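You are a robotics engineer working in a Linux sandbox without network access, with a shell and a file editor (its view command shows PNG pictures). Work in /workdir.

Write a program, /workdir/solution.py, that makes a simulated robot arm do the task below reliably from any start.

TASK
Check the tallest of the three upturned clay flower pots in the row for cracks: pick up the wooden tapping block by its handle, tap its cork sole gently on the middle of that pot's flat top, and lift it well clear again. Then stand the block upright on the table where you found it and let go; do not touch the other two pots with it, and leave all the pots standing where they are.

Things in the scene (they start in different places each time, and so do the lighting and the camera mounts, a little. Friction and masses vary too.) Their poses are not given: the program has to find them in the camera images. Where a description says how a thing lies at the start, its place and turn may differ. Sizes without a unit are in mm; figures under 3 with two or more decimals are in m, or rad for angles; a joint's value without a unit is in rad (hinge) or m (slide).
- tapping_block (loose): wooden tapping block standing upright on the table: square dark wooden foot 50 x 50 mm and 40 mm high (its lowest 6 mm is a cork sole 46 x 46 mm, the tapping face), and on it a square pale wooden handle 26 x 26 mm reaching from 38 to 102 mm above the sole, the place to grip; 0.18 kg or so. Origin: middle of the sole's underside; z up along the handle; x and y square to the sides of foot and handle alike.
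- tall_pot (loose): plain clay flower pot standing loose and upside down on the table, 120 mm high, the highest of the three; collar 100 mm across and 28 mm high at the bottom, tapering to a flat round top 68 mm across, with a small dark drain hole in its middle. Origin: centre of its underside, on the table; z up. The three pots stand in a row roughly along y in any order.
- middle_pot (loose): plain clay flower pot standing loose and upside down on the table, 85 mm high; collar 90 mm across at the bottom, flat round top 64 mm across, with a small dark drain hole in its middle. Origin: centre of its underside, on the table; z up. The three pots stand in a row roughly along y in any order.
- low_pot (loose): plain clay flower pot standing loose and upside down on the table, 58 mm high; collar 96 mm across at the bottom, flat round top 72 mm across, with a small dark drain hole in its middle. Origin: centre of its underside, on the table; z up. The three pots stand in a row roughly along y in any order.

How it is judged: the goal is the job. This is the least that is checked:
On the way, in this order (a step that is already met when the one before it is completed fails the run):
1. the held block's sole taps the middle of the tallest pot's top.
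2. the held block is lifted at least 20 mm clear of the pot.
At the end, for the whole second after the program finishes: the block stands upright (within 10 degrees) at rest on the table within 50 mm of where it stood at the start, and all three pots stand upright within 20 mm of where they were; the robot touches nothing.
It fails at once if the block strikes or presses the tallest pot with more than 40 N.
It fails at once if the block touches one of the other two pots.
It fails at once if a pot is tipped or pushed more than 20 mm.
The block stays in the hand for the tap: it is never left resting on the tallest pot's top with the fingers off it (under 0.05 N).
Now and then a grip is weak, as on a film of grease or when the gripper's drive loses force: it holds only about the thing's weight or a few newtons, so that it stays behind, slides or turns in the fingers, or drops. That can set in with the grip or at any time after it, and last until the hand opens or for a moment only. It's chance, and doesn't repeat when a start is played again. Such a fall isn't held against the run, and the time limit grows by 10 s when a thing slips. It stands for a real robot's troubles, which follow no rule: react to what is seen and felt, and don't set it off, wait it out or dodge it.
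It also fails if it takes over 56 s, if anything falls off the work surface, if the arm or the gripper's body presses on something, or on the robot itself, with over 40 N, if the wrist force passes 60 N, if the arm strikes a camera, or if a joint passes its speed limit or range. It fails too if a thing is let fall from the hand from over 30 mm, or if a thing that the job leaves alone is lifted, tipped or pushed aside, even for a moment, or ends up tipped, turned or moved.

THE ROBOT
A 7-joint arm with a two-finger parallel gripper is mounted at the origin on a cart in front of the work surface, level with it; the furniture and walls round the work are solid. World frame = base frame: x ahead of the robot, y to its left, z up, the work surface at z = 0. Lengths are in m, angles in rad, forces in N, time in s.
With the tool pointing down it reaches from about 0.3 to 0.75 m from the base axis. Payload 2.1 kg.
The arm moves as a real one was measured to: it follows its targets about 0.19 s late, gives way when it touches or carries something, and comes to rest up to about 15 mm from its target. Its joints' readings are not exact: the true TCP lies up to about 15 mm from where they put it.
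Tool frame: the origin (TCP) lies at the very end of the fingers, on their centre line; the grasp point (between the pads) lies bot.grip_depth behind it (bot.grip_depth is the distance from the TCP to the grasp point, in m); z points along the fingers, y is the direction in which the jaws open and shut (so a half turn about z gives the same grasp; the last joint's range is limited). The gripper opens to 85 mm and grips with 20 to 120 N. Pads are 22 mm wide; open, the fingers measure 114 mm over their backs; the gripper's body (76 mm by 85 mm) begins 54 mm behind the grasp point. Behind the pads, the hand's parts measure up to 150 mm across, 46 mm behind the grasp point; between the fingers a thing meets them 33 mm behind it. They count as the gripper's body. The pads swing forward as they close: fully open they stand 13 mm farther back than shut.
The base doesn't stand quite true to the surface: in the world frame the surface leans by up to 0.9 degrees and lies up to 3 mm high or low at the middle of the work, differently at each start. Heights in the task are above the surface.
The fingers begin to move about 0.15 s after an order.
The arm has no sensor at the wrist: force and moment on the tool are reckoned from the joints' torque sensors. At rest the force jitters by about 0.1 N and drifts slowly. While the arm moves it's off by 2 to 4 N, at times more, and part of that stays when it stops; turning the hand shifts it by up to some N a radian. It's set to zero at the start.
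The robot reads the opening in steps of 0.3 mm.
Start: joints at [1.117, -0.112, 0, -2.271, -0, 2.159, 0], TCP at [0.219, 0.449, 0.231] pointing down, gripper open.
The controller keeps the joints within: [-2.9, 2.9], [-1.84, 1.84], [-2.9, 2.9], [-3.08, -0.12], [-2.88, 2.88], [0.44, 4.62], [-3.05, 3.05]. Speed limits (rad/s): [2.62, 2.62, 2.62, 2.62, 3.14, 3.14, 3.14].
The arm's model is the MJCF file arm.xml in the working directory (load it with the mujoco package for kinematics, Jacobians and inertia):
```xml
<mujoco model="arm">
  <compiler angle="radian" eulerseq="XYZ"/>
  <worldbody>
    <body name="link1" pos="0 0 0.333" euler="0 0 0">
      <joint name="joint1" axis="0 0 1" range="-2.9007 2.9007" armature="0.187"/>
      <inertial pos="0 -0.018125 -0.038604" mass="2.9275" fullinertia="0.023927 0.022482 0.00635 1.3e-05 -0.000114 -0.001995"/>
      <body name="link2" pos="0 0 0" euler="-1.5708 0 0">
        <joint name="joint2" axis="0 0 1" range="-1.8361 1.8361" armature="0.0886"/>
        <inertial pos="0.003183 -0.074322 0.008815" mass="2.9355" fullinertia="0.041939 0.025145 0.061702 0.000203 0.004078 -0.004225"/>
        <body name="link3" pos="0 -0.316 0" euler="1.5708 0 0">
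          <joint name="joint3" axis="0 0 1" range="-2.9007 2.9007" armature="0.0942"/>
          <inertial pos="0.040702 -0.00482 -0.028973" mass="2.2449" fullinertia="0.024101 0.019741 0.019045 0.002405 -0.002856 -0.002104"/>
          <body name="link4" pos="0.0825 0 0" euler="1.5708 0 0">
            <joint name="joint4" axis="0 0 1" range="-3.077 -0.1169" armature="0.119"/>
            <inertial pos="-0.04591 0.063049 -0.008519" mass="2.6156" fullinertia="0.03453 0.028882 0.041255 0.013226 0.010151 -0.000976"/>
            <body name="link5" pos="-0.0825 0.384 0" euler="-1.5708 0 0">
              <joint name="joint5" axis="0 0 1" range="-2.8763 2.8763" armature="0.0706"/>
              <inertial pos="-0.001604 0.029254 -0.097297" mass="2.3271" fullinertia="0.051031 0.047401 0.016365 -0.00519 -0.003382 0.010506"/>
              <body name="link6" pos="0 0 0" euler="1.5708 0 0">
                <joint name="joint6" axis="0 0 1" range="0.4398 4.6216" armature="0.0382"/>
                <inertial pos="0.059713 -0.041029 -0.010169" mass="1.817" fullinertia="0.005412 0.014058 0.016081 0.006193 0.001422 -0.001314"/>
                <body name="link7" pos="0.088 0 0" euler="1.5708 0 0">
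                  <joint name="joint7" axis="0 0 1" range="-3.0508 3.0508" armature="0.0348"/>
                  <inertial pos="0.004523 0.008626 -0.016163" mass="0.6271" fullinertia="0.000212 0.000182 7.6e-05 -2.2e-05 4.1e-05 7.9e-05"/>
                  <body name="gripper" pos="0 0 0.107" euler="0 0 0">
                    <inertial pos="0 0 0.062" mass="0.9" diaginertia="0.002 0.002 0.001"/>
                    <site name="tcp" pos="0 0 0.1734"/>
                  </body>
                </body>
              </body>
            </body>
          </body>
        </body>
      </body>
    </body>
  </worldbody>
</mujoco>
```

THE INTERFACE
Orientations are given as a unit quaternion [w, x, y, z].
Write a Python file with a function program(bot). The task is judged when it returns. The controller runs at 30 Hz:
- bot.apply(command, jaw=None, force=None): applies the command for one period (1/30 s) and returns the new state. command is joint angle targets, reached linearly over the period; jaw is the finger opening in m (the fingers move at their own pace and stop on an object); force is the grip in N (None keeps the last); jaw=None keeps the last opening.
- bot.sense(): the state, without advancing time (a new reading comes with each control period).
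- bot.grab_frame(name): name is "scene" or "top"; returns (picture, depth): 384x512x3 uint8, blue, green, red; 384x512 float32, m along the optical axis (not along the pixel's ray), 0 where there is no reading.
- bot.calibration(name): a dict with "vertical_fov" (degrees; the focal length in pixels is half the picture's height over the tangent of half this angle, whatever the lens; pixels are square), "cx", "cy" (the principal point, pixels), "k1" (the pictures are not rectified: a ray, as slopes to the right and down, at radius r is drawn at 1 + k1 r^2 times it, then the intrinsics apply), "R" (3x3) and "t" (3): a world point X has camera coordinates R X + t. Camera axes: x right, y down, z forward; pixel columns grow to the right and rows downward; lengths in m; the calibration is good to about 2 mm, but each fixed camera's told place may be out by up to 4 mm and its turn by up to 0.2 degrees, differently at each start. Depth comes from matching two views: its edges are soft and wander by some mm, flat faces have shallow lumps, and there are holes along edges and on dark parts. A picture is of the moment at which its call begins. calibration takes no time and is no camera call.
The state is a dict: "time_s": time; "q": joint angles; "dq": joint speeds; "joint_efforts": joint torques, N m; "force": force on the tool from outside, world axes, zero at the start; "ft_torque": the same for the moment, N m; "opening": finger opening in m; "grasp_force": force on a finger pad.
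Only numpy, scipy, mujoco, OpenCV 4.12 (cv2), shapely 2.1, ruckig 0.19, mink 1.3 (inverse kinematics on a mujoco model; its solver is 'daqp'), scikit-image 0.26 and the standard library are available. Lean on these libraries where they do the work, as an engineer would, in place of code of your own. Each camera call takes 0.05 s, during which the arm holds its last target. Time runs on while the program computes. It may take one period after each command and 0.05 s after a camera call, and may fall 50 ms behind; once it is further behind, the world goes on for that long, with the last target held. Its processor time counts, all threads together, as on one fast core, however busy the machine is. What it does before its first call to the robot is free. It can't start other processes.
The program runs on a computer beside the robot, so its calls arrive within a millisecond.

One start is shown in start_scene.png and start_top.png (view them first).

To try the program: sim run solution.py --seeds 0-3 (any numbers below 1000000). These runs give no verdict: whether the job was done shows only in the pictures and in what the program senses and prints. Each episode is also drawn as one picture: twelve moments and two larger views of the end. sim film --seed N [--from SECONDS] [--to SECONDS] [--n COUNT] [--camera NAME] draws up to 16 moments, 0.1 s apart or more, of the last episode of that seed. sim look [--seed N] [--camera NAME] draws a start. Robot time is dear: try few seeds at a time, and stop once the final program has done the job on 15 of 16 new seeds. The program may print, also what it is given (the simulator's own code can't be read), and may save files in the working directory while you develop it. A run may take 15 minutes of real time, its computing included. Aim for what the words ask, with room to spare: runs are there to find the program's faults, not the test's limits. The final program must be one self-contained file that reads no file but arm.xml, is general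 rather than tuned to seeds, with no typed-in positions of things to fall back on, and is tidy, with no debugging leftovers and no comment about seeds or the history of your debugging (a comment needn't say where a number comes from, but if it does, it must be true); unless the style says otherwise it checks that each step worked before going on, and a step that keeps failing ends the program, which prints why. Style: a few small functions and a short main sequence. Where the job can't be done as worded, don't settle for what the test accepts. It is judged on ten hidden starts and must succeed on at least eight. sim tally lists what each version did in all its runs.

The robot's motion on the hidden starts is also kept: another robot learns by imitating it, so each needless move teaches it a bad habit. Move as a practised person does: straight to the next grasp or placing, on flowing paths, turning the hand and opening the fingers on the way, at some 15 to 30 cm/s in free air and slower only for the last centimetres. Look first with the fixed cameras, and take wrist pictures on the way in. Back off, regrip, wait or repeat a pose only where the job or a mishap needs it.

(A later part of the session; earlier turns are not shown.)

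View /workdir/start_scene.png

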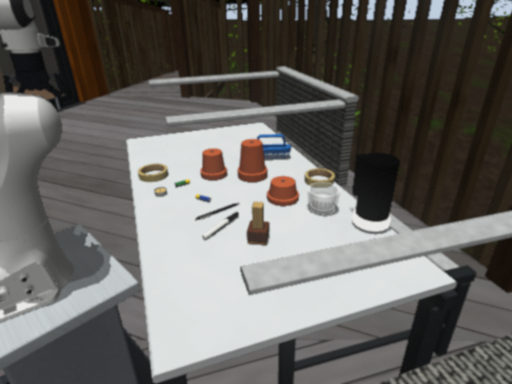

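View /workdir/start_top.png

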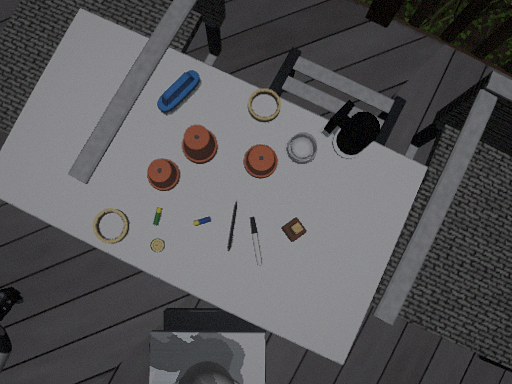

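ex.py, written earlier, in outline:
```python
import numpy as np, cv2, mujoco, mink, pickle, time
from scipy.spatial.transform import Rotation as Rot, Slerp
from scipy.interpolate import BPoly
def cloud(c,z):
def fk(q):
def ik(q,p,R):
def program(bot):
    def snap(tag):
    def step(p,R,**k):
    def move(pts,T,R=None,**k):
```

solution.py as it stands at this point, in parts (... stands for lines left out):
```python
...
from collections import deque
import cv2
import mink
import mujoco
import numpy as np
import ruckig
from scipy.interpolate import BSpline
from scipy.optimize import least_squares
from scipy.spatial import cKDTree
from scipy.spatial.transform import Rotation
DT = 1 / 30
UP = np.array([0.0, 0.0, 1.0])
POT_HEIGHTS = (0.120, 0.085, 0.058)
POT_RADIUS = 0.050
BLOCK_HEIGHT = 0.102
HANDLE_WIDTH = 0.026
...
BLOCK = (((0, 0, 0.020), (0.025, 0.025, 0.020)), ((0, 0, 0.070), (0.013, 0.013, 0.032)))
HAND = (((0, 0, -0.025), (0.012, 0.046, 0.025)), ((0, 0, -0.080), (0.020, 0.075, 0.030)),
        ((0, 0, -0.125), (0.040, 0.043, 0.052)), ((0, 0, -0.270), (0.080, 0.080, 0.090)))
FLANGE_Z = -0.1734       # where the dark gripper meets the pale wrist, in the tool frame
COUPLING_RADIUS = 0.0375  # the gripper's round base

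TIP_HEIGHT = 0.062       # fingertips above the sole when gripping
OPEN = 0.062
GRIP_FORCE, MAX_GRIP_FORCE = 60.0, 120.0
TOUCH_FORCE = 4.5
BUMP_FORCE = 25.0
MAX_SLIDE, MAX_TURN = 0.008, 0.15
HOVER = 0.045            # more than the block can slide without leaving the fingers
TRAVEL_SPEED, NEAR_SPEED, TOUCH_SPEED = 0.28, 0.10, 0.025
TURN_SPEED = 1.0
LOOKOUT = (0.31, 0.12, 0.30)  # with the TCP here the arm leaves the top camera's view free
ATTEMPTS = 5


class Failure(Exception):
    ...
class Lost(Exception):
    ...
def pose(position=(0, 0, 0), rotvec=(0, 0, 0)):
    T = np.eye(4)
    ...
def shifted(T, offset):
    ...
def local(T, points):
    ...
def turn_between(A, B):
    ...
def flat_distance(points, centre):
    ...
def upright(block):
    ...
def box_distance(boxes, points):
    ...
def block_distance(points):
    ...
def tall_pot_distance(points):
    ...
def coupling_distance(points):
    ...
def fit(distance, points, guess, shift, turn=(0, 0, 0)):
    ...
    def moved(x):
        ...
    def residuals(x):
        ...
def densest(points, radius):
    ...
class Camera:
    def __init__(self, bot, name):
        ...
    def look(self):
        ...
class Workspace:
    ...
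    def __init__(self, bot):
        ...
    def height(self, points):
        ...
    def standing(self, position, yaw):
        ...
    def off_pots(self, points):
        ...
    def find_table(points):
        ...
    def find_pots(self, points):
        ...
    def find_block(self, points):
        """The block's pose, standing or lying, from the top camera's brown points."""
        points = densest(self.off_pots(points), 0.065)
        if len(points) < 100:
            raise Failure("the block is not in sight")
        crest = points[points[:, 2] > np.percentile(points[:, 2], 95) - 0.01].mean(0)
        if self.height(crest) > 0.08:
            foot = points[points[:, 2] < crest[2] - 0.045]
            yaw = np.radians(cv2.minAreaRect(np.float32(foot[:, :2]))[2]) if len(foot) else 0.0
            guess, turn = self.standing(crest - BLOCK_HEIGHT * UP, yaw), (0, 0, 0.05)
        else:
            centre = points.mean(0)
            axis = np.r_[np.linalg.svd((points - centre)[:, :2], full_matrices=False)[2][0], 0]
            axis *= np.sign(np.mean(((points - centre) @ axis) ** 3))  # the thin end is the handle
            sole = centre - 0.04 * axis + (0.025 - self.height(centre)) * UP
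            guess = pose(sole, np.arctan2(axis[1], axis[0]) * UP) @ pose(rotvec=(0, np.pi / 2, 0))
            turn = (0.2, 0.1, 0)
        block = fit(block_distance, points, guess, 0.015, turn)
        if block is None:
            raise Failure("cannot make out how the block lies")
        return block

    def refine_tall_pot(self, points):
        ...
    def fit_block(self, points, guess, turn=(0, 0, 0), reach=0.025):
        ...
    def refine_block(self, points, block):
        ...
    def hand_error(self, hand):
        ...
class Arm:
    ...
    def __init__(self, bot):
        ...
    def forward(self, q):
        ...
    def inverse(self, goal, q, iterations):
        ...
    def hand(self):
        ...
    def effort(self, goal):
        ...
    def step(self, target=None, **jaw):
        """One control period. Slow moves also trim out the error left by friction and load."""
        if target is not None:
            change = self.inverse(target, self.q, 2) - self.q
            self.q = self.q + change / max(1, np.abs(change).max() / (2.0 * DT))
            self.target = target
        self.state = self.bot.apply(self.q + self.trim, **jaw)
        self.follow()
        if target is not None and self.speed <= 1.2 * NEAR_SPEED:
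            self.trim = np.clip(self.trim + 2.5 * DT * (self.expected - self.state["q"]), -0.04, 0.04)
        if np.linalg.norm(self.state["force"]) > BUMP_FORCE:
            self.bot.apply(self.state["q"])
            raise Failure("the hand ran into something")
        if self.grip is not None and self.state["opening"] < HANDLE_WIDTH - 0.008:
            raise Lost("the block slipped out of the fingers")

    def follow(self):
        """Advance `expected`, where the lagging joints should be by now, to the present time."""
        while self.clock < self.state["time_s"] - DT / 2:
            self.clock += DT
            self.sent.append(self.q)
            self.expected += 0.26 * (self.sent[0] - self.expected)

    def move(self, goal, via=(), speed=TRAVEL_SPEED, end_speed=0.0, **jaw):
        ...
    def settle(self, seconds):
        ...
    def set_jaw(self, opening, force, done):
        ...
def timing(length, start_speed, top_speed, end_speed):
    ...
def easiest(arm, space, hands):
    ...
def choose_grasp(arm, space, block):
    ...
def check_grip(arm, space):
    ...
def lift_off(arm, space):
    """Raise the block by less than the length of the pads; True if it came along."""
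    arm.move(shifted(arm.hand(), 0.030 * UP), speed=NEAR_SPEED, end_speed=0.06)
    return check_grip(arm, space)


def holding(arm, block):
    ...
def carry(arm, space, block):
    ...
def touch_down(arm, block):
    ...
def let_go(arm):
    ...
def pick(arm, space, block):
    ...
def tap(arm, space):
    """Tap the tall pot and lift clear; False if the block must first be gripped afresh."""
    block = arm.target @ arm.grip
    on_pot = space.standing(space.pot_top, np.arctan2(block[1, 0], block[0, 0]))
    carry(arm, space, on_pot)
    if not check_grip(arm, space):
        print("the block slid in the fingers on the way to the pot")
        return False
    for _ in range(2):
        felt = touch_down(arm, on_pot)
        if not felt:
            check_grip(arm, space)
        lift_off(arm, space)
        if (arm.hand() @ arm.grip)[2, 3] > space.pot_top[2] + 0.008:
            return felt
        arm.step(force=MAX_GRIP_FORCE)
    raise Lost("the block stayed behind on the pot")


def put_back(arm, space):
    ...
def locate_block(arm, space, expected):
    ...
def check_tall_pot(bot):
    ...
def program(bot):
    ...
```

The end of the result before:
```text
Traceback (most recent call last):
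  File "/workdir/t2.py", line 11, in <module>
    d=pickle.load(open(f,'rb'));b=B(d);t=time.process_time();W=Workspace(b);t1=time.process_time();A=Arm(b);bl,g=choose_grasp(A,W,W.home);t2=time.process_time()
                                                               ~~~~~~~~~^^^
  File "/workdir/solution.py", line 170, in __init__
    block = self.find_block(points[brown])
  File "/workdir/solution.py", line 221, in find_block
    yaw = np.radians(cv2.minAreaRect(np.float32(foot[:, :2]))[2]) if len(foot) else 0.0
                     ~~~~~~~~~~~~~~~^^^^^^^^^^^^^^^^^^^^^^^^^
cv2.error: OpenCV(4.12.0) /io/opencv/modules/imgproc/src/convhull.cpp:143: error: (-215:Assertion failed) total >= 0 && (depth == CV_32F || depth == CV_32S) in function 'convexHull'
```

```bash
cd /workdir; sed -i 's/cv2.minAreaRect(np.float32(foot\[:, :2\]))/cv2.minAreaRect(foot[:, :2].copy())/' solution.py; OMP_NUM_THREADS=1 python3 t2.py
```

```text
pot [616.  110.3 119.4] [ 2.7  9.3 -3.9] blk [ 457.  -253.9   -1.8] [-0.8  2.3 -3.1] yaw -26.5 -23.6 clear 0.092 4382 t 0.14 0.03 [-0.5  0.2 -0.  -2.3  0.   2.6 -0.1]
pot [607.5  56.6 123.9] [ 0.6  7.  -2.9] blk [ 479.1 -316.7   -4.1] [-4.6  4.4 -1.5] yaw -28.5 -22.3 clear 0.110 4331 t 0.10 0.02 [-0.6  0.4 -0.  -2.2  0.   2.5 -0.1]
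pot [598.6 202.2 124.5] [ 9.1  2.1 -5.3] blk [ 498.5 -336.3    3. ] [ 5.6 -2.1 -3.5] yaw -56.9 32.4 clear 0.059 4510 t 0.10 0.02 [-0.6  0.4 -0.  -2.   0.   2.4  0.4]
pot [ 638.3 -104.5  125.9] [-0.7 -2.7  0.6] blk [ 423.4 -238.4    6.5] [-4.2  0.5 -0.4] yaw -24.2 -26.7 clear 0.076 4416 t 0.09 0.02 [-0.5  0.1 -0.  -2.5  0.   2.6 -0.1]
pot [649.1  40.1 118.3] [2.5 4.6 0.5] blk [ 504.9 -277.5    1.1] [ 2.6 -1.8  2.1] yaw -19.0 -17.5 clear 0.089 4444 t 0.09 0.02 [-0.5  0.4 -0.  -2.1  0.   2.5 -0.2]
pot [ 538.9 -147.1  119.3] [ 6.1  0.3 -2.2] blk [ 456.2 -261.2   -2.7] [ 3.3  1.2 -1.9] yaw -15.2 -18.7 clear 0.029 4114 t 0.12 0.03 [-0.5  0.3 -0.  -2.3  0.   2.6 -0.3]
pot [612.2 -77.3 125.5] [ 9.2  3.7 -3. ] blk [ 510.2 -221.7    7.2] [ 2.5  4.2 -3.4] yaw -37.7 -40.8 clear 0.066 4290 t 0.10 0.03 [-0.4  0.3 -0.  -2.2  0.   2.5  0.3]
pot [ 657.3 -150.6  123.6] [ 6.2 -0.4 -3.8] blk [ 439.2 -364.6    0.6] [-5.3 -2.9 -5.4] yaw -33.9 -33.5 clear 0.054 4504 t 0.10 0.02 [-0.7  0.4 -0.  -2.2  0.   2.5 -0.1]
hover [-4.   0.1  2. ]  0.020 0.000
down [-6.   0.8  5.7]  0.021 0.000
grip [-5.4  0.2  5.3] (True, array([ 3.1, -1.2, 57.4])) 0.019 0.030
lift [-4.  -0.3  4. ] (True, array([ 2.7, -2.4, 58.3])) 0.020 0.026
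over [-6.4 -1.8 -0.9] (True, array([ 1.9,  1.1, 60.7])) 0.019 0.029
touch [-7.9 -0.9  1.7] (True, array([ 2.1,  0.8, 60.7])) 0.020 0.024
end [-4.5 -0.4  2.9]  0.020 0.000
hover [-3.7 10.2 -3.2]  0.021 0.000
down [-4.4  9.1 -0.8]  0.022 0.000
grip [-5.   9.2 -4.1] (True, array([  1.5, -10.9,  63.8])) 0.020 0.033
lift [-3.5  8.9 -3.5] (True, array([  3.9, -10.8,  64.4])) 0.022 0.027
over [-4.6  6.3 -4.1] (True, array([ 0.6, -5.7, 63.9])) 0.021 0.029
touch [-5.7  6.5 -2. ] (True, array([ 1.2, -5.6, 63.9])) 0.020 0.025
end [-2.9  9.1 -4.6]  0.024 0.000
hover [-1.4  4.5 -3.2]  0.020 0.000
down [-1.9  5.5 -2.3]  0.021 0.000
grip [-2.4  5.5 -3.5] (True, array([ 4.9, -8.2, 64.5])) 0.020 0.035
lift [-1.1  4.1 -4.5] (True, array([ 5.1, -8.4, 65.7])) 0.021 0.028
over [-2.1  2.6 -3.6] (True, array([-4.1, -8.1, 66.5])) 0.020 0.035
touch [-4.1  0.5 -5.2] (True, array([-3.9, -6.6, 66.1])) 0.019 0.026
end [-1.   4.7 -4.5]  0.019 0.000
```

```bash
cd /workdir; cat > wrap.txt <<'E'

# ---- dev wrapper
import pickle, time
np.set_printoptions(precision=1,suppress=True,linewidth=200)
_program=program
class Spy:
    def __init__(s,b): s.b=b;s.L=dict(s=[],f=[],cal={});s.grip_depth=b.grip_depth
    def sense(s): return s.b.sense()
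    def calibration(s,n): s.L['cal'][n]=s.b.calibration(n);return s.L['cal'][n]
    def grab_frame(s,n):
        st=s.b.sense();f=s.b.grab_frame(n);s.L['f'].append((n,st,f));return f
    def apply(s,q,**k):
        st=s.b.apply(q,**k);s.L['s'].append((st,q.copy()));return st
def _trace(name):
    f=globals()[name]
    def g(arm,*a,**k):
        t=arm.state['time_s'];g0=arm.grip;r=f(arm,*a,**k)
        x=''
        if name=='check_grip':x=(g0[:3,3]*1e3,arm.grip[:3,3]*1e3,round(arm.state['grasp_force']),'same' if arm.grip is g0 else '')
        if name=='touch_down':x=('off',((arm.hand()@arm.grip)[:3,3]-a[0][:3,3])*1e3,'tilt',np.degrees(turn_between(arm.hand()@arm.grip,a[0])))
        print('%.2f-%.2f'%(t,arm.state['time_s']),name,r if np.ndim(r)==0 else r[:3,3]*1e3,*x);return r
    globals()[name]=g
for n in 'check_grip touch_down locate_block pick'.split():_trace(n)
_he=Workspace.hand_error
def he(s,h):
    e=_he(s,h);print('hand error',e*1e3,'home',s.home[:3,3]*1e3,'pot',s.pot_top*1e3);return e
Workspace.hand_error=he
def program(bot):
    s=Spy(bot)
    try:_program(s)
    finally:pickle.dump(s.L,open('logs/r%d.pkl'%time.time_ns(),'wb'))
E
cat solution.py wrap.txt > dev.py; sim run dev.py --seeds 0-3
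```

```text
seed 0: ran (50.6 s)
  peaks (forces smoothed over 0.04 s; joint_speed as a share of its limit): {'wrist_N': 5.99, 'joint_speed': 0.35}
  printed:
    hand error [-4.2 -0.5  2.9] home [ 419.7 -238.7    5.2] pot [ 638.3 -107.9  126.1]
    5.28-5.28 check_grip True [-6.2  1.5 57. ] [-8.1 -0.5 55.7] 58 
    0.10-5.28 pick None
    7.17-7.17 check_grip True [-8.1 -0.5 55.7] [-6.7 -0.  57.8] 58 
    7.17-8.35 touch_down True off [3.4 1.6 0.8] tilt [-0.3  0.1  0.2]
    8.92-8.92 check_grip True [-6.7 -0.  57.8] [-5.3  0.8 59.5] 58 
    9.00-10.07 touch_down True off [-5.2  0.7 -0.6] tilt [-0.1 -0.9 -0. ]
    10.63-10.63 check_grip True [-5.3  0.8 59.5] [-4.6  1.  59.4] 117 
    the block stayed behind on the pot
    11.98-14.10 locate_block [ 641.9 -103.6  124.6]
    hand error [-5.  -1.1 -3. ] home [ 419.7 -238.7    5.2] pot [ 638.3 -107.9  126.1]
    18.22-18.22 check_grip True [-6.7  3.8 63.7] [-7.9 -0.2 62.1] 59 
    14.10-18.22 pick None
    18.93-18.93 check_grip True [-7.9 -0.2 62.1] [-7.5 -2.1 62.1] 59 
    18.93-20.18 touch_down True off [ 0.6  0.2 -0.2] tilt [-0.   0.2  0. ]
    20.75-20.75 check_grip True [-7.5 -2.1 62.1] [-7.6  0.1 62.9] 59 
    20.83-21.83 touch_down True off [-4.2  0.7 -0.6] tilt [-0.3 -0.8 -0.2]
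    22.40-22.40 check_grip True [-7.6  0.1 62.9] [-6.8 -0.7 63.6] 117 
    the block stayed behind on the pot
    23.75-23.75 locate_block [ 644.6 -112.9  124.4]
    hand error [-4.9 -0.3 -3.9] home [ 419.7 -238.7    5.2] pot [ 638.3 -107.9  126.1]
    26.65-26.65 check_grip True [-4.3  0.9 64. ] [-5.6  0.9 63.7] 59 
    23.75-26.65 pick None
    27.37-27.37 check_grip True [-5.6  0.9 63.7] [-5.8 -1.8 61.3] 59 
    27.37-28.62 touch_down True off [ 0.3 -0.3  0.7] tilt [ 0.1  0.1 -0.1]
    29.18-29.18 check_grip True [-5.8 -1.8 61.3] [-4.4  0.3 62.3] 59 
    29.27-30.33 touch_down True off [-5.2 -0.8  0.2] tilt [-0.1 -0.9 -0.2]
    30.90-30.90 check_grip True [-4.4  0.3 62.3] [-4.6 -0.2 64.9] 117 
    the block stayed behind on the pot
    32.25-32.25 locate_block [ 644.5 -115.   124.6]
    hand error [-4.2 -1.  -2.6] home [ 419.7 -238.7    5.2] pot [ 638.3 -107.9  126.1]
    35.15-35.15 check_grip True [-3.2  2.6 62.8] [-3.7  1.3 62. ] 57 
    32.25-35.15 pick None
    35.87-35.87 check_grip True [-3.7  1.3 62. ] [-4.5 -1.1 61.8] 57 
    35.87-37.18 touch_down True off [ 1.   1.2 -0.6] tilt [ 0.   0.2 -0.3]
    37.78-37.78 check_grip True [-4.5 -1.1 61.8] [-4.4  0.8 62.7] 57 
    37.87-38.90 touch_down True off [-4.9 -0.7 -1.2] tilt [-0.1 -0.9  0. ]
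    39.47-39.47 check_grip True [-4.4  0.8 62.7] [-5.   0.1 61.7] 115 
    the block stayed behind on the pot
    40.82-40.82 locate_block [ 640.  -114.   124.2]
    hand error [-4.3 -0.5 -2.5] home [ 419.7 -238.7    5.2] pot [ 638.3 -107.9  126.1]
    43.72-43.72 check_grip True [-3.5  1.  62.5] [-4.2 -0.5 61.3] 58 
    40.82-43.72 pick None
    44.43-44.43 check_grip True [-4.2 -0.5 61.3] [-4.3 -1.2 61. ] 58 
    44.43-45.68 touch_down True off [ 0.3  0.3 -0.4] tilt [-0.   0.1 -0.3]
    46.25-46.25 check_grip True [-4.3 -1.2 61. ] [-4.4 -0.6 61.5] 58 
    46.33-47.33 touch_down True off [-4.2  1.1 -0.6] tilt [-0.2 -0.8 -0. ]
    47.90-47.90 check_grip True [-4.4 -0.6 61.5] [-3.5  0.3 62.5] 116 
    the block stayed behind on the pot
    49.25-49.25 locate_block [ 644.3 -108.8  123.9]
    stopped: not done after 5 attempts
seed 1: ran (52.87 s)
  peaks (forces smoothed over 0.04 s; joint_speed as a share of its limit): {'wrist_N': 7.52, 'joint_speed': 0.36}
  printed:
    hand error [-1.3  5.1 -1.9] home [ 503.9 -338.3   -1.8] pot [609.6 202.8 120.4]
    5.68-5.68 check_grip True [-7.  -1.  62.8] [-6.8 -2.5 61. ] 58 
    0.10-5.68 pick None
    8.63-8.63 check_grip True [-6.8 -2.5 61. ] [-6.5  5.4 61.8] 58 
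    8.63-10.05 touch_down True off [ 5.   0.8 -2.5] tilt [0.  0.2 0.2]
    10.65-10.65 check_grip True [-6.5  5.4 61.8] [-8.   4.7 57.3] 58 
    10.73-11.93 touch_down True off [-4.6 -0.5  2.6] tilt [ 0.3 -0.6  0.2]
    12.57-12.57 check_grip True [-8.   4.7 57.3] [-8.2  5.8 59.9] 116 
    the block stayed behind on the pot
    13.92-15.87 locate_block [613.8 202.3 119.6]
    hand error [-3.7  1.2 -4.3] home [ 503.9 -338.3   -1.8] pot [609.6 202.8 120.4]
    19.65-19.65 check_grip True [-4.8 -4.7 64.9] [-4.7 -8.6 65.8] 58 
    15.87-19.65 pick None
    20.33-20.33 check_grip True [-4.7 -8.6 65.8] [-4.7 -8.1 67.6] 58 
    20.33-21.72 touch_down True off [ 0.2 -0.1 -4. ] tilt [-0.   0.1  0. ]
    22.28-22.28 check_grip True [-4.7 -8.1 67.6] [-4.5 -8.1 65.9] 58 
    22.37-23.43 touch_down True off [-4.9 -1.6 -2. ] tilt [ 0.3 -0.9 -0. ]
    24.00-24.00 check_grip True [-4.5 -8.1 65.9] [-4.3 -8.7 65.8] 116 
    the block stayed behind on the pot
    25.35-25.35 locate_block [605.7 207.9 119.4]
    hand error [-2.4  1.2 -6. ] home [ 503.9 -338.3   -1.8] pot [609.6 202.8 120.4]
    28.25-28.25 check_grip True [-0.7 -2.  67.2] [ 0.3 -6.5 66.9] 58 
    25.35-28.25 pick None
    28.93-28.93 check_grip True [ 0.3 -6.5 66.9] [-1.3 -9.3 69.8] 58 
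    28.93-30.45 touch_down True off [ 0.3  0.1 -4. ] tilt [-0.1  0.2 -0. ]
    31.05-31.05 check_grip True [-1.3 -9.3 69.8] [-0.6 -8.1 66.2] 58 
    31.13-32.17 touch_down True off [-4.4 -2.4 -0.2] tilt [ 0.2 -0.7 -0. ]
    32.73-32.73 check_grip True [-0.6 -8.1 66.2] [ 0.4 -6.3 65.7] 117 
    the block stayed behind on the pot
    34.08-34.08 locate_block [614.8 210.6 119.4]
    hand error [-4.6  3.1 -4.3] home [ 503.9 -338.3   -1.8] pot [609.6 202.8 120.4]
    37.02-37.02 check_grip True [-2.7 -5.9 65.2] [-2.1 -8.  63.7] 59 
    34.08-37.02 pick None
    37.73-37.73 check_grip True [-2.1 -8.  63.7] [-3.1 -8.  65.1] 59 
    37.73-39.02 touch_down True off [ 0.3 -0.1 -1.4] tilt [-0.   0.1 -0. ]
    39.58-39.58 check_grip True [-3.1 -8.  65.1] [-1.6 -7.6 63.3] 59 
    39.67-40.67 touch_down True off [-5.1 -2.   1. ] tilt [ 0.3 -0.9 -0. ]
    41.23-41.23 check_grip True [-1.6 -7.6 63.3] [-2.7 -8.2 64.1] 117 
    the block stayed behind on the pot
    42.58-42.58 locate_block [609.8 211.  118.5]
    hand error [-3.6  2.2 -4.9] home [ 503.9 -338.3   -1.8] pot [609.6 202.8 120.4]
    45.52-45.52 check_grip True [-1.5 -5.5 65.8] [-1.3 -7.3 64. ] 59 
    42.58-45.52 pick None
    46.23-46.23 check_grip True [-1.3 -7.3 64. ] [-2.4 -7.7 67.2] 59 
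    46.23-47.58 touch_down True off [ 0.2 -0.4 -3.9] tilt [ 0.   0.2 -0.1]
    48.15-48.15 check_grip True [-2.4 -7.7 67.2] [-1.6 -8.4 65.3] 59 
    48.23-49.53 touch_down True off [-4.  -1.4 -1.7] tilt [ 0.3 -0.7 -0. ]
    50.17-50.17 check_grip True [-1.6 -8.4 65.3] [-1.3 -8.9 66.3] 117 
    the block stayed behind on the pot
    51.52-51.52 locate_block [611.3 208.5 118.6]
    stopped: not done after 5 attempts
seed 2: ran (51.73 s, 0.06 s of it while the program computed)
  peaks (forces smoothed over 0.04 s; joint_speed as a share of its limit): {'wrist_N': 8.75, 'joint_speed': 0.34}
  printed:
    hand error [-4.2  9.9 -1.1] home [ 474.9 -312.6   -3.2] pot [607.2  63.6 121.7]
    5.55-5.55 check_grip True [-12.4  -7.7  63.2] [-11.4  -9.8  62.9] 58 
    0.10-5.55 pick None
    7.93-7.93 check_grip True [-11.4  -9.8  62.9] [-13.3  -5.1  64.7] 58 
    7.93-9.22 touch_down True off [ 2.   2.  -1.7] tilt [-0.4  0.1  0.3]
    9.78-9.78 check_grip True [-13.3  -5.1  64.7] [-11.6  -4.2  64.1] 58 
    9.87-10.90 touch_down True off [-5.1 -1.4 -0.8] tilt [ 0.1 -0.9  0. ]
    11.47-11.47 check_grip True [-11.6  -4.2  64.1] [-11.5  -5.2  65.2] 115 
    the block stayed behind on the pot
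    12.82-14.60 locate_block [611.7  66.2 122.2]
    hand error [-4.1  5.9 -2.3] home [ 474.9 -312.6   -3.2] pot [607.2  63.6 121.7]
    18.38-18.38 check_grip True [-8.2 -2.5 63. ] [-7.2 -4.9 66. ] 59 
    14.60-18.38 pick None
    19.07-19.07 check_grip True [-7.2 -4.9 66. ] [-10.4  -2.7  67.9] 59 
    19.07-20.52 touch_down True off [ 0.7  0.7 -4.7] tilt [-0.1  0.2  0. ]
    21.12-21.12 check_grip True [-10.4  -2.7  67.9] [-8.8 -5.  64.1] 59 
    21.20-22.27 touch_down True off [-6.4  0.1 -0.5] tilt [-0. -1.  0.]
    22.83-22.83 check_grip True [-8.8 -5.  64.1] [-8.9 -4.9 63.5] 118 
    the block stayed behind on the pot
    24.18-24.18 locate_block [608.2  65.1 123.4]
    hand error [-6.1  7.8 -2.8] home [ 474.9 -312.6   -3.2] pot [607.2  63.6 121.7]
    27.05-27.05 check_grip True [-8.9 -3.4 62.4] [-11.9  -4.1  65.5] 59 
    24.18-27.05 pick None
    27.73-27.73 check_grip True [-11.9  -4.1  65.5] [-11.1  -5.2  64.5] 59 
    27.73-29.02 touch_down True off [ 0.4 -0.5 -0.5] tilt [ 0.   0.1 -0. ]
    29.58-29.58 check_grip True [-11.1  -5.2  64.5] [-10.7  -4.2  64.6] 59 
    29.67-30.67 touch_down True off [-4.3 -2.  -0.2] tilt [ 0.1 -0.9 -0. ]
    31.23-31.23 check_grip True [-10.7  -4.2  64.6] [-11.3  -5.   64.8] 117 
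    the block stayed behind on the pot
    32.58-32.58 locate_block [606.6  60.7 121.9]
    hand error [-4.6  7.2 -2.2] home [ 474.9 -312.6   -3.2] pot [607.2  63.6 121.7]
    35.52-35.52 check_grip True [-7.3 -4.1 62. ] [-5.2 -3.2 61.6] 59 
    32.58-35.52 pick None
    36.23-36.23 check_grip True [-5.2 -3.2 61.6] [-5.9 -4.3 66. ] 59 
    36.23-37.62 touch_down True off [ 0.5  0.3 -3.9] tilt [-0.   0.2  0. ]
    38.22-38.22 check_grip True [-5.9 -4.3 66. ] [-9.9 -5.3 63.5] 59 
    38.30-39.57 touch_down True off [-3.8  0.4 -1. ] tilt [ 0.1 -0.8  0.2]
    40.20-40.20 check_grip True [-9.9 -5.3 63.5] [-7.7 -4.4 63.8] 118 
    the block stayed behind on the pot
    41.55-41.55 locate_block [614.8  57.4 118.9]
    hand error [-5.4  9.  -2.6] home [ 474.9 -312.6   -3.2] pot [607.2  63.6 121.7]
    44.48-44.48 check_grip True [-9.5 -5.6 62.6] [-9.9 -5.2 60. ] 58 
    41.55-44.48 pick None
    45.23-45.23 check_grip True [-9.9 -5.2 60. ] [-10.   -4.6  61.3] 58 
    45.23-46.68 touch_down True off [ 0.8  0.1 -1.7] tilt [-0.   0.2  0. ]
    47.28-47.28 check_grip True [-10.   -4.6  61.3] [-10.3  -5.2  60. ] 58 
    47.37-48.40 touch_down True off [-4.7  0.5 -0.1] tilt [ 0.1 -0.7  0. ]
    48.97-48.97 check_grip True [-10.3  -5.2  60. ] [-9.6 -5.7 60.1] 116 
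    the block stayed behind on the pot
    50.32-50.32 locate_block [610.   69.8 120.8]
    stopped: not done after 5 attempts
seed 3: ran (26.5 s)
  peaks (forces smoothed over 0.04 s; joint_speed as a share of its limit): {'wrist_N': 6.06, 'joint_speed': 0.36}
  printed:
    hand error [-3.7  7.1 -2.1] home [ 456.4 -251.4   -5.1] pot [619.8 120.3 117.3]
    5.32-5.32 check_grip True [-10.1  -5.5  63.4] [-10.6  -6.2  63.2] 58 
    0.10-5.32 pick None
    7.80-7.80 check_grip True [-10.6  -6.2  63.2] [-12.4  -2.6  66.3] 58 
    7.80-9.08 touch_down True off [ 4.3  0.8 -0. ] tilt [0.  0.2 0.1]
    9.68-9.68 check_grip True [-12.4  -2.6  66.3] [-11.4  -2.9  63.8] 58 
    9.77-10.77 touch_down True off [-5.3 -1.5  2.7] tilt [ 0.2 -0.8  0.1]
    11.33-11.33 check_grip True [-11.4  -2.9  63.8] [-11.4  -1.3  66.1] 117 
    the block stayed behind on the pot
    12.68-14.47 locate_block [622.5 116.8 117. ]
    hand error [-4.1  3.9 -7.5] home [ 456.4 -251.4   -5.1] pot [619.8 120.3 117.3]
    18.22-18.22 check_grip True [-7.8 -2.  67.8] [-9.3 -3.6 66.3] 57 
    14.47-18.22 pick None
    18.87-18.87 check_grip True [-9.3 -3.6 66.3] [-10.   -4.   63.5] 57 
    18.87-19.68 touch_down True off [-1.  -1.2  4.2] tilt [ 0.1 -0.5  0. ]
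    20.18-20.18 check_grip True [-10.   -4.   63.5] [-9.1 -1.7 66.5] 57 
    22.63-22.63 check_grip True [-9.1 -1.7 66.5] [-7.7 -7.9 65.6] 57 
    22.63-23.88 touch_down True off [ 0.2 -1.6 -1.1] tilt [0.1 0.1 0. ]
    25.15-25.15 locate_block [ 458.4 -254.    -5.8]
    done: the tall pot is tapped and the block is back
seed 0 drawn, picture: /workdir/pics/film_15_0.png
seed 1 drawn, picture: /workdir/pics/film_15_1.png
seed 2 drawn, picture: /workdir/pics/film_15_2.png
seed 3 drawn, picture: /workdir/pics/film_15_3.png
4 run
```

```bash
cd /workdir; cat > t3.py <<'E'
from solution import *
from ex import fk
import pickle,glob,sys
np.set_printoptions(precision=1,suppress=True,linewidth=200)
T=[]
fs=sorted(glob.glob('logs/r*'))[-4:]
for f in fs:
    L=pickle.load(open(f,'rb'));tops=[x[2] for x in L['f'] if x[0]=='top']
    class B:
        def calibration(s,n):return L['cal'][n]
        def grab_frame(s,n):return [x[2] for x in L['f'] if x[0]==n][0]
    W=Workspace(B());C=W.top;c=L['cal']['top']
    def px(X):
        p=c['R']@X+c['t'];r=p[:2]/p[2];return np.int32(np.round(r*(1+c['k1']*r@r)*484.8+[c['cx'],c['cy']]))
    def back(mask,z):
        r=C.rays[mask].mean(0);return C.origin+r*(z-C.origin[2])/r[2]
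    u,v=px(W.pots[0]);win=np.zeros((384,512),bool);win[v-7:v+8,u-7:u+8]=1
    H=cv2.cvtColor(tops[0][0],cv2.COLOR_BGR2HSV);hole=back(win&(H[...,2]<.8*np.median(H[win][:,2])),W.pots[0][2])
    u,v=px(W.pots[0]+.102*UP);win[:]=0;win[v-14:v+15,u-14:u+15]=1
    H=cv2.cvtColor(tops[1][0],cv2.COLOR_BGR2HSV);m=win&(H[...,0]>13)&(H[...,0]<28)&(H[...,1]>60)&(H[...,2]>100);h=back(m,W.pots[0][2]+.102)
    print(W.pots[0]*1e3,'hole-top',(hole-W.pots[0])*1e3,'block-hole',(h-hole)*1e3,m.sum())
    T.append(cv2.resize(tops[1][0][v-30:v+40,u-35:u+35],None,fx=6,fy=6,interpolation=0))
cv2.imwrite('pics/b.png',np.hstack(T))
L=pickle.load(open(fs[0],'rb'))
for s,q in L['s'][90:290:3]:
    print('%.2f'%s['time_s'],fk(q)[0]*1e3,fk(s['q'])[0]*1e3,(q-s['q'])*1e3,s['force'],round(s['opening']*1e3))
E
python3 t3.py
```

View /workdir/pics/b.png

```text
[617.2 112.  119.6] hole-top [2.8 2.9 0. ] block-hole [ -1.9  -2.5 102. ] 98
[ 639.3 -103.7  126.8] hole-top [ 4.1 -0.5  0. ] block-hole [  1.2   4.6 102. ] 87
[598.9 202.1 124.5] hole-top [4.7 4.2 0. ] block-hole [  6.5  -3.7 102. ] 99
[608.   54.6 123.2] hole-top [ 3.   2.9 -0. ] block-hole [  1.1   4.1 102. ] 93
3.13 [ 452.6 -246.9  151. ] [ 432.1 -213.7  180.2] [-52.3 142.3  10.   86.1  10.9  55.6 -19.7] [-0.2 -3.6 -0.6] 62
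3.23 [ 454.2 -251.1  138.9] [ 438.7 -231.7  166.2] [-32.1 108.   10.6  53.5  11.4  56.6 -21.1] [-0.4 -2.6 -0.8] 62
3.38 [ 457.2 -252.4  128.3] [ 444.8 -246.3  142.6] [-15.9  56.5  13.7  27.6  14.4  39.4 -20.8] [-0.7 -2.4 -2.3] 62
3.48 [ 460.2 -254.2  119.2] [ 447.2 -248.7  130.1] [-18.1  46.6  16.8  23.8  17.5  41.4 -26.5] [ 1.  -1.6 -1.3] 62
3.58 [ 462.8 -256.1  110.7] [ 449.7 -250.   121.8] [-22.5  46.3  19.4  22.1  20.8  46.1 -31.9] [-0.8 -1.2 -1.7] 62
3.68 [ 464.8 -257.9  101.9] [ 452.4 -251.5  115.3] [-27.2  50.2  22.4  21.1  24.1  50.1 -35.4] [-1.1 -2.7 -1.8] 62
3.78 [ 466.2 -259.4   92.4] [ 454.8 -253.   108.5] [-31.2  55.3  24.9  20.7  27.6  53.2 -37.7] [-0.1 -1.9 -0.5] 62
3.88 [ 467.  -260.6   82.3] [ 456.7 -254.6  100.7] [-32.6  59.6  25.6  20.4  30.2  55.1 -38.6] [-0.3 -1.3 -0.7] 62
3.98 [ 467.5 -261.5   71.8] [ 457.8 -256.1   91.6] [-31.8  61.9  25.4  20.4  30.7  55.7 -37.5] [-0.3 -1.  -1. ] 62
4.08 [ 467.7 -261.9   63.4] [ 458.4 -257.4   81.5] [-29.6  57.5  24.8  20.3  30.   50.5 -35.4] [-1.8 -1.3  0.3] 62
4.18 [ 467.9 -262.    60.1] [ 458.6 -258.3   71.1] [-27.3  41.   23.8  19.8  28.8  35.2 -33. ] [ 0.4 -1.4 -1.9] 62
4.28 [ 468.  -262.    59.9] [ 458.6 -258.7   62.4] [-25.4  20.7  22.9  17.7  27.5  19.4 -31.2] [-0.7 -1.8 -1.5] 62
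4.38 [ 468.1 -261.9   60.5] [ 458.9 -259.    57.5] [-24.1   6.2  22.1  14.   26.6  11.6 -30.2] [-1.7 -2.7 -1.3] 62
4.48 [ 468.1 -261.9   60.8] [ 459.7 -259.2   56.4] [-23.4   1.   21.4  10.6  25.9  10.3 -29.9] [-1.5 -2.2 -0.4] 62
4.58 [ 468.1 -261.9   60.8] [ 460.9 -259.6   57.2] [-23.3   0.9  20.9   8.4  25.4  10.3 -29.9] [-1.5 -2.4 -0.4] 56
4.68 [ 468.1 -261.9   60.8] [ 461.8 -259.9   57.8] [-23.3   0.9  20.7   6.7  25.2  10.3 -29.9] [-1.4 -1.5 -1.1] 41
4.78 [ 468.1 -261.9   60.8] [ 462.1 -260.1   58. ] [-23.1   0.9  20.6   6.1  25.1  10.3 -29.8] [-1.5 -1.1 -0.4] 26
4.88 [ 467.8 -261.7   61.1] [ 462.6 -260.4   58.3] [-22.9  -0.5  20.3   4.1  25.    9.6 -29.5] [-1.2 -0.5 -0.8] 25
4.98 [ 467.3 -261.4   64.1] [ 462.6 -260.4   58.3] [-22.5  -8.7  20.    2.3  24.8   3.  -29.2] [-1.6 -0.4 -0.4] 25
5.08 [ 467.4 -261.4   72. ] [ 462.7 -260.4   58.3] [-22.3 -26.2  19.7   3.1  24.5 -15.1 -28.9] [-1.5 -0.5 -1.1] 25
5.18 [ 467.6 -261.4   82.2] [ 462.9 -260.6   58.5] [-22.2 -47.5  19.4   4.9  24.3 -38.7 -28.7] [-1.2 -0.3 -3.7] 25
5.28 [ 467.5 -261.3   91.5] [ 464.7 -261.6   61.1] [-22.  -63.5  19.1   5.5  24.  -61.  -28.4] [-0.5 -0.4 -4.4] 25
5.43 [ 466.5 -260.7  100.4] [ 467.1 -262.8   71.7] [-21.7 -64.2  18.8   1.2  23.6 -65.3 -27.9] [ 0.3 -1.8 -3.7] 25
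5.53 [ 464.9 -259.5  111.7] [ 467.6 -263.1   80.1] [-21.4 -72.4  18.5   0.6  22.9 -77.7 -26.9] [ 0.4 -1.4 -4. ] 25
5.63 [ 464.1 -258.4  126.9] [ 466.7 -262.4   88.8] [-20.5 -84.4  18.4   4.2  22.2 -91.8 -25.4] [ 0.5 -2.3 -4.8] 25
5.73 [ 463.4 -256.3  147.5] [ 465.5 -261.6   99.6] [ -18.1 -101.7   18.4    9.8   21.5 -110.7  -21.9] [ 0.6 -2.  -3.2] 25
5.83 [ 462.2 -251.7  173. ] [ 464.8 -260.7  114.3] [ -12.3 -122.6   18.    14.3   20.7 -132.8  -15. ] [ 0.  -2.2 -4.9] 25
5.93 [ 460.4 -243.7  199.9] [ 464.5 -259.2  134.3] [  -1.3 -138.6   16.4   13.5   19.8 -145.1   -2.7] [ 0.  -2.2 -4.2] 25
6.03 [ 457.7 -231.1  224.9] [ 463.9 -255.9  159.6] [  16.9 -146.5   12.5    4.3   19.2 -142.2   16.9] [-0.4 -1.5 -4.6] 25
6.13 [ 454.  -212.6  245.7] [ 462.5 -249.5  187.7] [  40.  -148.6    9.5  -15.1   18.  -125.4   44.8] [-0.5 -2.2 -4. ] 25
6.23 [ 449.1 -188.4  259. ] [ 460.4 -237.3  214.7] [  63.3 -145.7    8.6  -44.    16.6  -95.1   71.2] [-1.  -3.4 -1.3] 25
6.33 [ 443.9 -161.4  263.7] [ 458.7 -218.6  238. ] [  81.8 -138.2    7.7  -80.2   16.   -52.2   90.8] [-0.3 -3.  -2.4] 25
6.43 [ 440.  -133.8  263.5] [ 457.1 -193.6  253.8] [  93.8 -123.2    5.7 -101.5   15.4  -18.4  102.8] [-0.3 -3.5 -1.1] 25
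6.53 [ 440.7 -105.9  263.4] [ 454.1 -164.5  259.9] [103.1 -96.4   3.1 -87.6  14.7  -6.6 111.8] [-0.5 -1.3 -0.5] 25
6.63 [446.4 -78.5 263.4] [ 450.6 -134.1  259.3] [108.7 -59.9   0.8 -49.4  13.9  -5.8 117.1] [-0.5 -1.  -3.2] 25
6.73 [456.6 -52.5 263.5] [ 448.9 -104.3  257.1] [108.8 -17.8  -0.6  -2.9  12.9  -5.2 117.2] [-1.4 -1.5 -3.2] 25
6.83 [470.6 -28.3 263.8] [451.5 -76.1 256. ] [102.8  24.6  -1.2  42.2  11.8  -5.5 111.4] [-1.7 -2.  -3.8] 25
6.93 [487.7  -6.1 264.1] [456.2 -49.7 256.1] [ 92.6  70.6  -1.5  90.4  10.6  -7.6 101.5] [-1.2 -1.9 -3.6] 25
7.03 [506.9  14.2 264.6] [464.4 -25.6 257.6] [ 80.5 113.4  -1.9 135.3   9.5 -13.   89.3] [-1.2 -1.9 -3.1] 25
7.13 [527.9  32.9 265.1] [477.9  -4.  260. ] [ 68.9 144.7  -2.3 170.5   8.5 -22.3  77.4] [-0.7 -1.5 -4.6] 25
7.23 [549.2  51.  265.1] [496.2  15.4 262. ] [ 60.9 162.7  -2.8 194.3   7.6 -34.5  68.8] [-0.3 -2.9 -3.8] 25
7.33 [570.6  69.  264. ] [517.7  33.3 262.8] [ 56.5 171.   -3.2 209.8   6.9 -48.1  63.5] [-1.7 -2.2 -2.3] 25
7.43 [590.8  86.  261.4] [540.8  50.8 262. ] [ 52.2 171.   -3.7 216.3   6.3 -60.6  58.5] [-0.9 -2.7 -3.6] 25
7.53 [606.9  99.5 257. ] [562.9  68.2 259.6] [ 44.2 157.5  -4.2 202.7   5.9 -62.   50. ] [ 0.8 -1.9 -2.4] 25
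7.63 [617.8 108.6 250.8] [583.   84.5 255.5] [ 32.8 130.1  -4.6 166.7   5.7 -52.1  38.3] [ 0.  -1.6 -3. ] 25
7.73 [624.5 112.2 242.2] [599.8  98.2 249.4] [ 23.7  99.5  -9.  123.2   2.7 -40.8  31.4] [ 0.4 -1.9 -3.2] 25
7.88 [627.4 111.9 233.7] [615.9 110.5 236.5] [ 15.1  48.9 -15.4  65.7  -1.9 -31.7  21.9] [ 0.9 -1.  -3.6] 25
7.98 [629.4 111.3 225. ] [620.7 113.1 227.6] [ 18.8  33.9 -21.7  44.2  -6.5 -18.9  23.2] [-0.1 -0.7 -3.8] 25
8.08 [631.3 111.1 215.5] [622.8 112.5 220.6] [ 23.8  29.7 -24.6  30.1 -11.2  -1.   25.8] [-0.3 -1.8 -2.8] 25
8.18 [633.  111.3 208.1] [623.  111.1 213.9] [ 26.7  27.3 -23.9  22.2 -15.8  15.9  27.9] [ 0.2 -2.5 -3.8] 25
8.28 [634.6 111.8 204.2] [622.7 110.5 206.9] [ 26.9  21.2 -21.5  18.4 -20.4  26.1  28.4] [-0.1 -1.5 -3.6] 25
8.38 [636.  112.3 201.5] [623.9 111.  200.8] [ 24.8  13.2 -19.   14.  -22.9  29.2  27.1] [ 0.3 -2.3 -3.4] 25
8.48 [637.1 112.6 198.8] [625.8 112.  196.2] [ 21.6   6.5 -16.7   8.5 -22.8  30.9  24.3] [-1.  -1.5 -4. ] 25
8.58 [637.8 112.8 196.1] [627.9 113.1 193.3] [ 18.3   1.8 -15.1   2.2 -21.5  32.2  21.2] [ 0.3 -1.  -4.6] 25
8.68 [637.9 112.7 193.4] [629.8 114.  191.4] [ 15.5  -1.5 -13.9  -4.8 -19.9  34.   18.6] [-0.3 -0.9 -3.6] 25
8.78 [637.6 112.4 190.4] [631.6 114.4 189.8] [ 13.8  -4.4 -13.1 -12.3 -18.5  36.2  16.9] [-0.6 -0.7 -3.3] 25
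8.88 [636.9 112.  187.1] [632.7 114.3 187.8] [ 12.9  -6.7 -12.5 -18.6 -17.5  37.8  16.2] [-0.4 -1.  -3.2] 25
8.98 [636.  111.8 183.8] [633.  113.9 184.9] [ 12.4  -8.2 -11.7 -21.8 -16.8  37.8  15.8] [ 0.7 -1.3 -3.2] 25
9.08 [635.1 111.5 180.5] [633.3 113.8 183.7] [ 11.8  -7.5 -11.  -25.5 -16.5  39.4  15.3] [-2.  -1.1  3.3] 25
9.18 [634.1 111.4 179.9] [633.3 113.7 183.6] [ 11.3  -9.1 -10.4 -29.1 -16.5  40.5  14.9] [-2.6 -1.4  4.1] 25
9.28 [633.5 111.2 182.5] [633.3 113.7 183.6] [ 10.7 -13.3  -9.9 -28.1 -16.5  34.5  14.6] [-2.5 -1.3  4.1] 25
9.38 [633.5 111.2 189.3] [633.2 113.8 183.7] [ 10.2 -20.6  -9.4 -20.6 -16.7  19.3  14.6] [-1.8 -0.9  1.8] 25
9.48 [633.7 111.2 197.8] [633.2 113.8 183.8] [  9.7 -29.2  -8.9 -10.6 -17.    0.7  15. ] [-1.1 -0.7 -1.2] 25
9.58 [634.  111.2 207. ] [633.3 113.7 184.1] [  9.4 -37.5  -8.3   1.5 -17.  -20.2  15.2] [-0.6 -0.8 -3.8] 25
9.68 [634.1 111.2 215.5] [633.9 113.6 186.3] [  9.  -41.7  -7.7  13.4 -16.5 -40.4  15.2] [-0.4 -0.9 -4.3] 25
9.83 [632.7 111.  213.7] [635.8 114.  195.6] [  8.6 -30.2  -7.5   3.6 -16.2 -32.4  15. ] [-0.3 -1.3 -3.6] 25
9.93 [630.3 110.7 209.4] [635.9 114.1 201.2] [  8.  -20.6  -6.9  -6.2 -15.6 -22.8  14.3] [-0.6 -1.8 -1.7] 25
```

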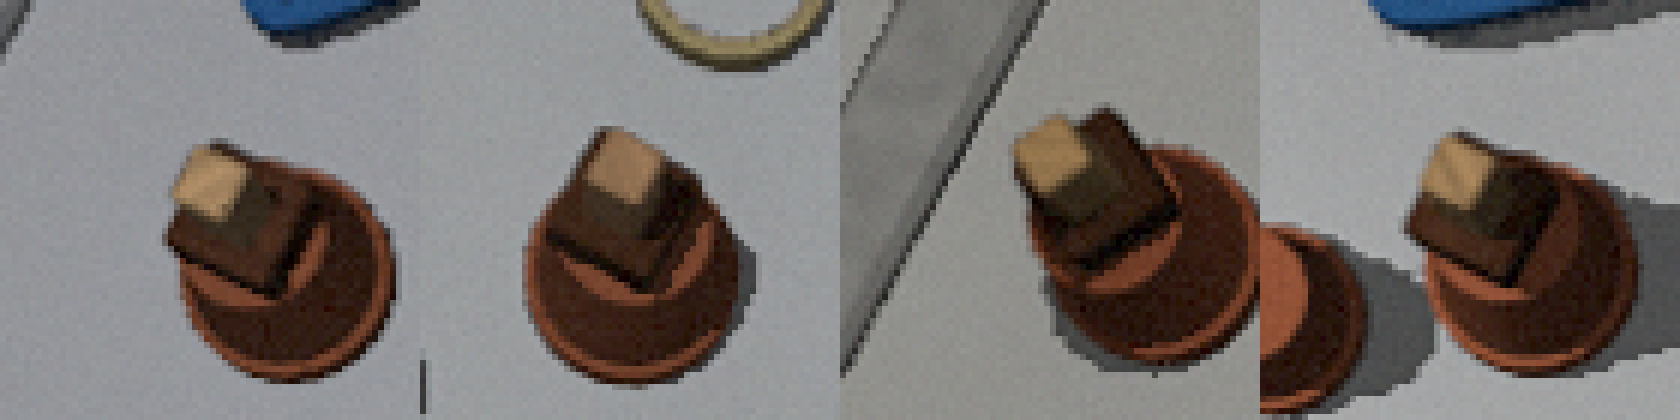

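```bash
cd /workdir; python3 - <<'E'
s=open('solution.py').read()
def R(a,b):
    global s
    assert s.count(a)==1,a
    s=s.replace(a,b)
R('''            self.trim = np.clip(self.trim + 2.5 * DT * (self.expected - self.state["q"]), -0.04, 0.04)
''','''            shortfall = np.clip(self.expected - self.state["q"], -0.04, 0.04)
            self.trim += 3.0 * DT * (shortfall - self.trim)
''')
R("self.sent.append(self.q)","self.sent.append(self.q + self.trim)")
R('''    arm.move(shifted(arm.hand(), 0.030 * UP), speed=NEAR_SPEED, end_speed=0.06)
''','''    start = arm.hand()[2, 3]
    arm.target = shifted(arm.target, max(0, start - arm.target[2, 3]) * UP)
    arm.speed = LIFT_SPEED
    while arm.hand()[2, 3] < start + TEST_LIFT:
        arm.step(shifted(arm.target, LIFT_SPEED * DT * UP))
''')
R("MAX_SLIDE, MAX_TURN = 0.008, 0.15","MAX_SLIDE, MAX_TURN = 0.009, 0.15\nTEST_LIFT = 0.016")
R("TRAVEL_SPEED, NEAR_SPEED, TOUCH_SPEED = 0.28, 0.10, 0.025","TRAVEL_SPEED, NEAR_SPEED, LIFT_SPEED, TOUCH_SPEED = 0.28, 0.10, 0.07, 0.025")
R("space.pot_top[2] + 0.008:","space.pot_top[2] + TEST_LIFT / 2:")
open('solution.py','w').write(s)
E
cat solution.py wrap.txt > dev.py; sim run dev.py --seeds 4-9
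```

```text
seed 4: ran (15.7 s)
  peaks (forces smoothed over 0.04 s; joint_speed as a share of its limit): {'wrist_N': 5.24, 'joint_speed': 0.32}
  printed:
    hand error [-5.   7.  -0.4] home [ 507.1 -278.3    4.2] pot [650.   44.6 119.6]
    5.52-5.52 check_grip True [-10.7  -4.3  62.7] [-9.9 -7.2 62. ] 56 
    0.10-5.52 pick None
    7.80-7.80 check_grip True [-9.9 -7.2 62. ] [-12.6  -6.   64.5] 56 
    7.80-9.02 touch_down True off [ 2.6 -1.9  1.8] tilt [ 0.4 -0.1 -0.1]
    9.58-9.58 check_grip True [-12.6  -6.   64.5] [-11.   -5.5  63.2] 56 
    11.83-11.83 check_grip True [-11.   -5.5  63.2] [-8.7 -6.4 63.6] 56 
    11.83-13.08 touch_down True off [ 1.1  0.2 -0.8] tilt [-0.1  0.1  0.1]
    14.35-14.35 locate_block [ 506.7 -277.9    2.7]
    done: the tall pot is tapped and the block is back
seed 5: ran (13.97 s)
  peaks (forces smoothed over 0.04 s; joint_speed as a share of its limit): {'wrist_N': 5.8, 'joint_speed': 0.31}
  printed:
    hand error [-1.3  6.6 -0.7] home [ 459.2 -259.8   -4.4] pot [ 545.3 -146.9  117.4]
    5.38-5.38 check_grip True [-5.9 -5.6 61.9] [-4.6 -7.8 60.5] 57 
    0.10-5.38 pick None
    6.87-6.87 check_grip True [-4.6 -7.8 60.5] [-3.9 -7.1 62.2] 57 
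    6.87-8.08 touch_down True off [0.7 0.8 0.4] tilt [-0.3  0.1  0.1]
    8.65-8.65 check_grip True [-3.9 -7.1 62.2] [-4.8 -6.8 62. ] 57 
    10.13-10.13 check_grip True [-4.8 -6.8 62. ] [-4.1 -6.8 61.8] 57 
    10.13-11.35 touch_down True off [ 1.  -0.4  0.1] tilt [0.1 0.  0. ]
    12.62-12.62 locate_block [ 459.8 -259.6   -4.8]
    done: the tall pot is tapped and the block is back
seed 6: ran (22.88 s)
  peaks (forces smoothed over 0.04 s; joint_speed as a share of its limit): {'wrist_N': 5.4, 'joint_speed': 0.47}
  printed:
    hand error [-1.2  6.5  2.3] home [ 511.4 -216.8    2.5] pot [621.1 -72.5 123.2]
    5.35-5.35 check_grip True [-6.4 -2.7 57.9] [-7.4 -6.8 55.7] 59 
    0.10-5.35 pick None
    6.97-6.97 check_grip False [-7.4 -6.8 55.7] [ 1.4 -5.7 55.4] 59 
    the block slid in the fingers on the way to the pot
    8.58-8.58 check_grip False [ 1.4 -5.7 55.4] [-11.4  -8.3  58. ] 59 
    8.58-10.00 touch_down True off [-2.8  2.   0.7] tilt [-0.1  0.  -0.1]
    11.27-11.27 locate_block [ 515.2 -224.6    4.8]
    hand error [-1.2  6.7  4.5] home [ 511.4 -216.8    2.5] pot [621.1 -72.5 123.2]
    14.07-14.07 check_grip True [-6.8 -3.8 55.7] [-6.4 -6.9 55. ] 59 
    11.27-14.07 pick None
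    15.68-15.68 check_grip True [-6.4 -6.9 55. ] [-6.9 -5.9 58.2] 59 
    15.68-16.90 touch_down True off [ 0.5 -0.3 -1. ] tilt [-0.4  0.   0.1]
    17.47-17.47 check_grip True [-6.9 -5.9 58.2] [-8.8 -4.6 57.4] 59 
    19.08-19.08 check_grip True [-8.8 -4.6 57.4] [-8.2 -6.5 56.1] 59 
    19.08-20.27 touch_down True off [0.9 0.2 1.6] tilt [0. 0. 0.]
    21.53-21.53 locate_block [ 513.6 -216.6    3.9]
    done: the tall pot is tapped and the block is back
seed 7: ran (15.3 s)
  peaks (forces smoothed over 0.04 s; joint_speed as a share of its limit): {'wrist_N': 6.71, 'joint_speed': 0.33}
  printed:
    hand error [-2.   6.2 -0.8] home [ 434.1 -368.2   -4. ] pot [ 663.4 -151.4  119.4]
    5.75-5.75 check_grip True [-8.5 -4.3 63.1] [-9.  -2.2 61.9] 58 
    0.10-5.75 pick None
    7.77-7.77 check_grip True [-9.  -2.2 61.9] [-7.8 -6.9 62. ] 58 
    7.77-8.82 touch_down True off [1.7 2.  3.4] tilt [-0.8 -0.1  0.1]
    9.35-9.35 check_grip True [-7.8 -6.9 62. ] [-8.2 -4.3 63.7] 58 
    11.37-11.37 check_grip True [-8.2 -4.3 63.7] [-7.9 -6.6 64. ] 58 
    11.37-12.68 touch_down True off [ 0.7 -1.3 -1.1] tilt [ 0.2 -0.  -0.1]
    13.95-13.95 locate_block [ 434.3 -370.2   -4.7]
    done: the tall pot is tapped and the block is back
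seed 8: ran (14.73 s)
  peaks (forces smoothed over 0.04 s; joint_speed as a share of its limit): {'wrist_N': 6.4, 'joint_speed': 0.31}
  printed:
    hand error [-1.9  6.   1.4] home [ 437.7 -244.5   -0.3] pot [574.9 -15.5 120.1]
    5.35-5.35 check_grip True [-5.6 -4.9 58.9] [-3.1 -8.1 56. ] 59 
    0.10-5.35 pick None
    7.27-7.27 check_grip True [-3.1 -8.1 56. ] [-6.2 -6.7 57.2] 59 
    7.27-8.45 touch_down True off [ 0.9 -1.8  0.7] tilt [ 0.3 -0.1 -0.1]
    9.02-9.02 check_grip True [-6.2 -6.7 57.2] [-5.9 -5.7 58.6] 59 
    10.93-10.93 check_grip True [-5.9 -5.7 58.6] [-4.  -8.4 57. ] 59 
    10.93-12.12 touch_down True off [0.6 0.1 1.4] tilt [0.  0.  0.1]
    13.38-13.38 locate_block [ 438.3 -244.5   -0. ]
    done: the tall pot is tapped and the block is back
seed 9: ran (14.5 s)
  peaks (forces smoothed over 0.04 s; joint_speed as a share of its limit): {'wrist_N': 5.75, 'joint_speed': 0.28}
  printed:
    hand error [-7.2  5.  -1.8] home [ 550.5 -310.4    3.4] pot [ 559.8 -114.4  121.9]
    5.65-5.65 check_grip True [-9.4 -8.8 64.8] [ -8.6 -12.3  65.4] 56 
    0.10-5.65 pick None
    7.23-7.23 check_grip True [ -8.6 -12.3  65.4] [ -9.7 -10.7  63.6] 56 
    7.23-8.42 touch_down True off [-0.7 -0.7  1.6] tilt [ 0.   0.  -0.1]
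    8.98-8.98 check_grip True [ -9.7 -10.7  63.6] [-11.3  -9.7  63.7] 56 
    10.60-10.60 check_grip True [-11.3  -9.7  63.7] [ -8.7 -13.   65.8] 56 
    10.60-11.88 touch_down True off [ 0.9  0.3 -1. ] tilt [0. 0. 0.]
    13.15-13.15 locate_block [ 552.  -310.9    3.4]
    done: the tall pot is tapped and the block is back
seed 4 drawn, picture: /workdir/pics/film_21_4.png
seed 5 drawn, picture: /workdir/pics/film_21_5.png
seed 6 drawn, picture: /workdir/pics/film_21_6.png
seed 7 drawn, picture: /workdir/pics/film_21_7.png
seed 8 drawn, picture: /workdir/pics/film_21_8.png
seed 9 drawn, picture: /workdir/pics/film_21_9.png
6 run
```

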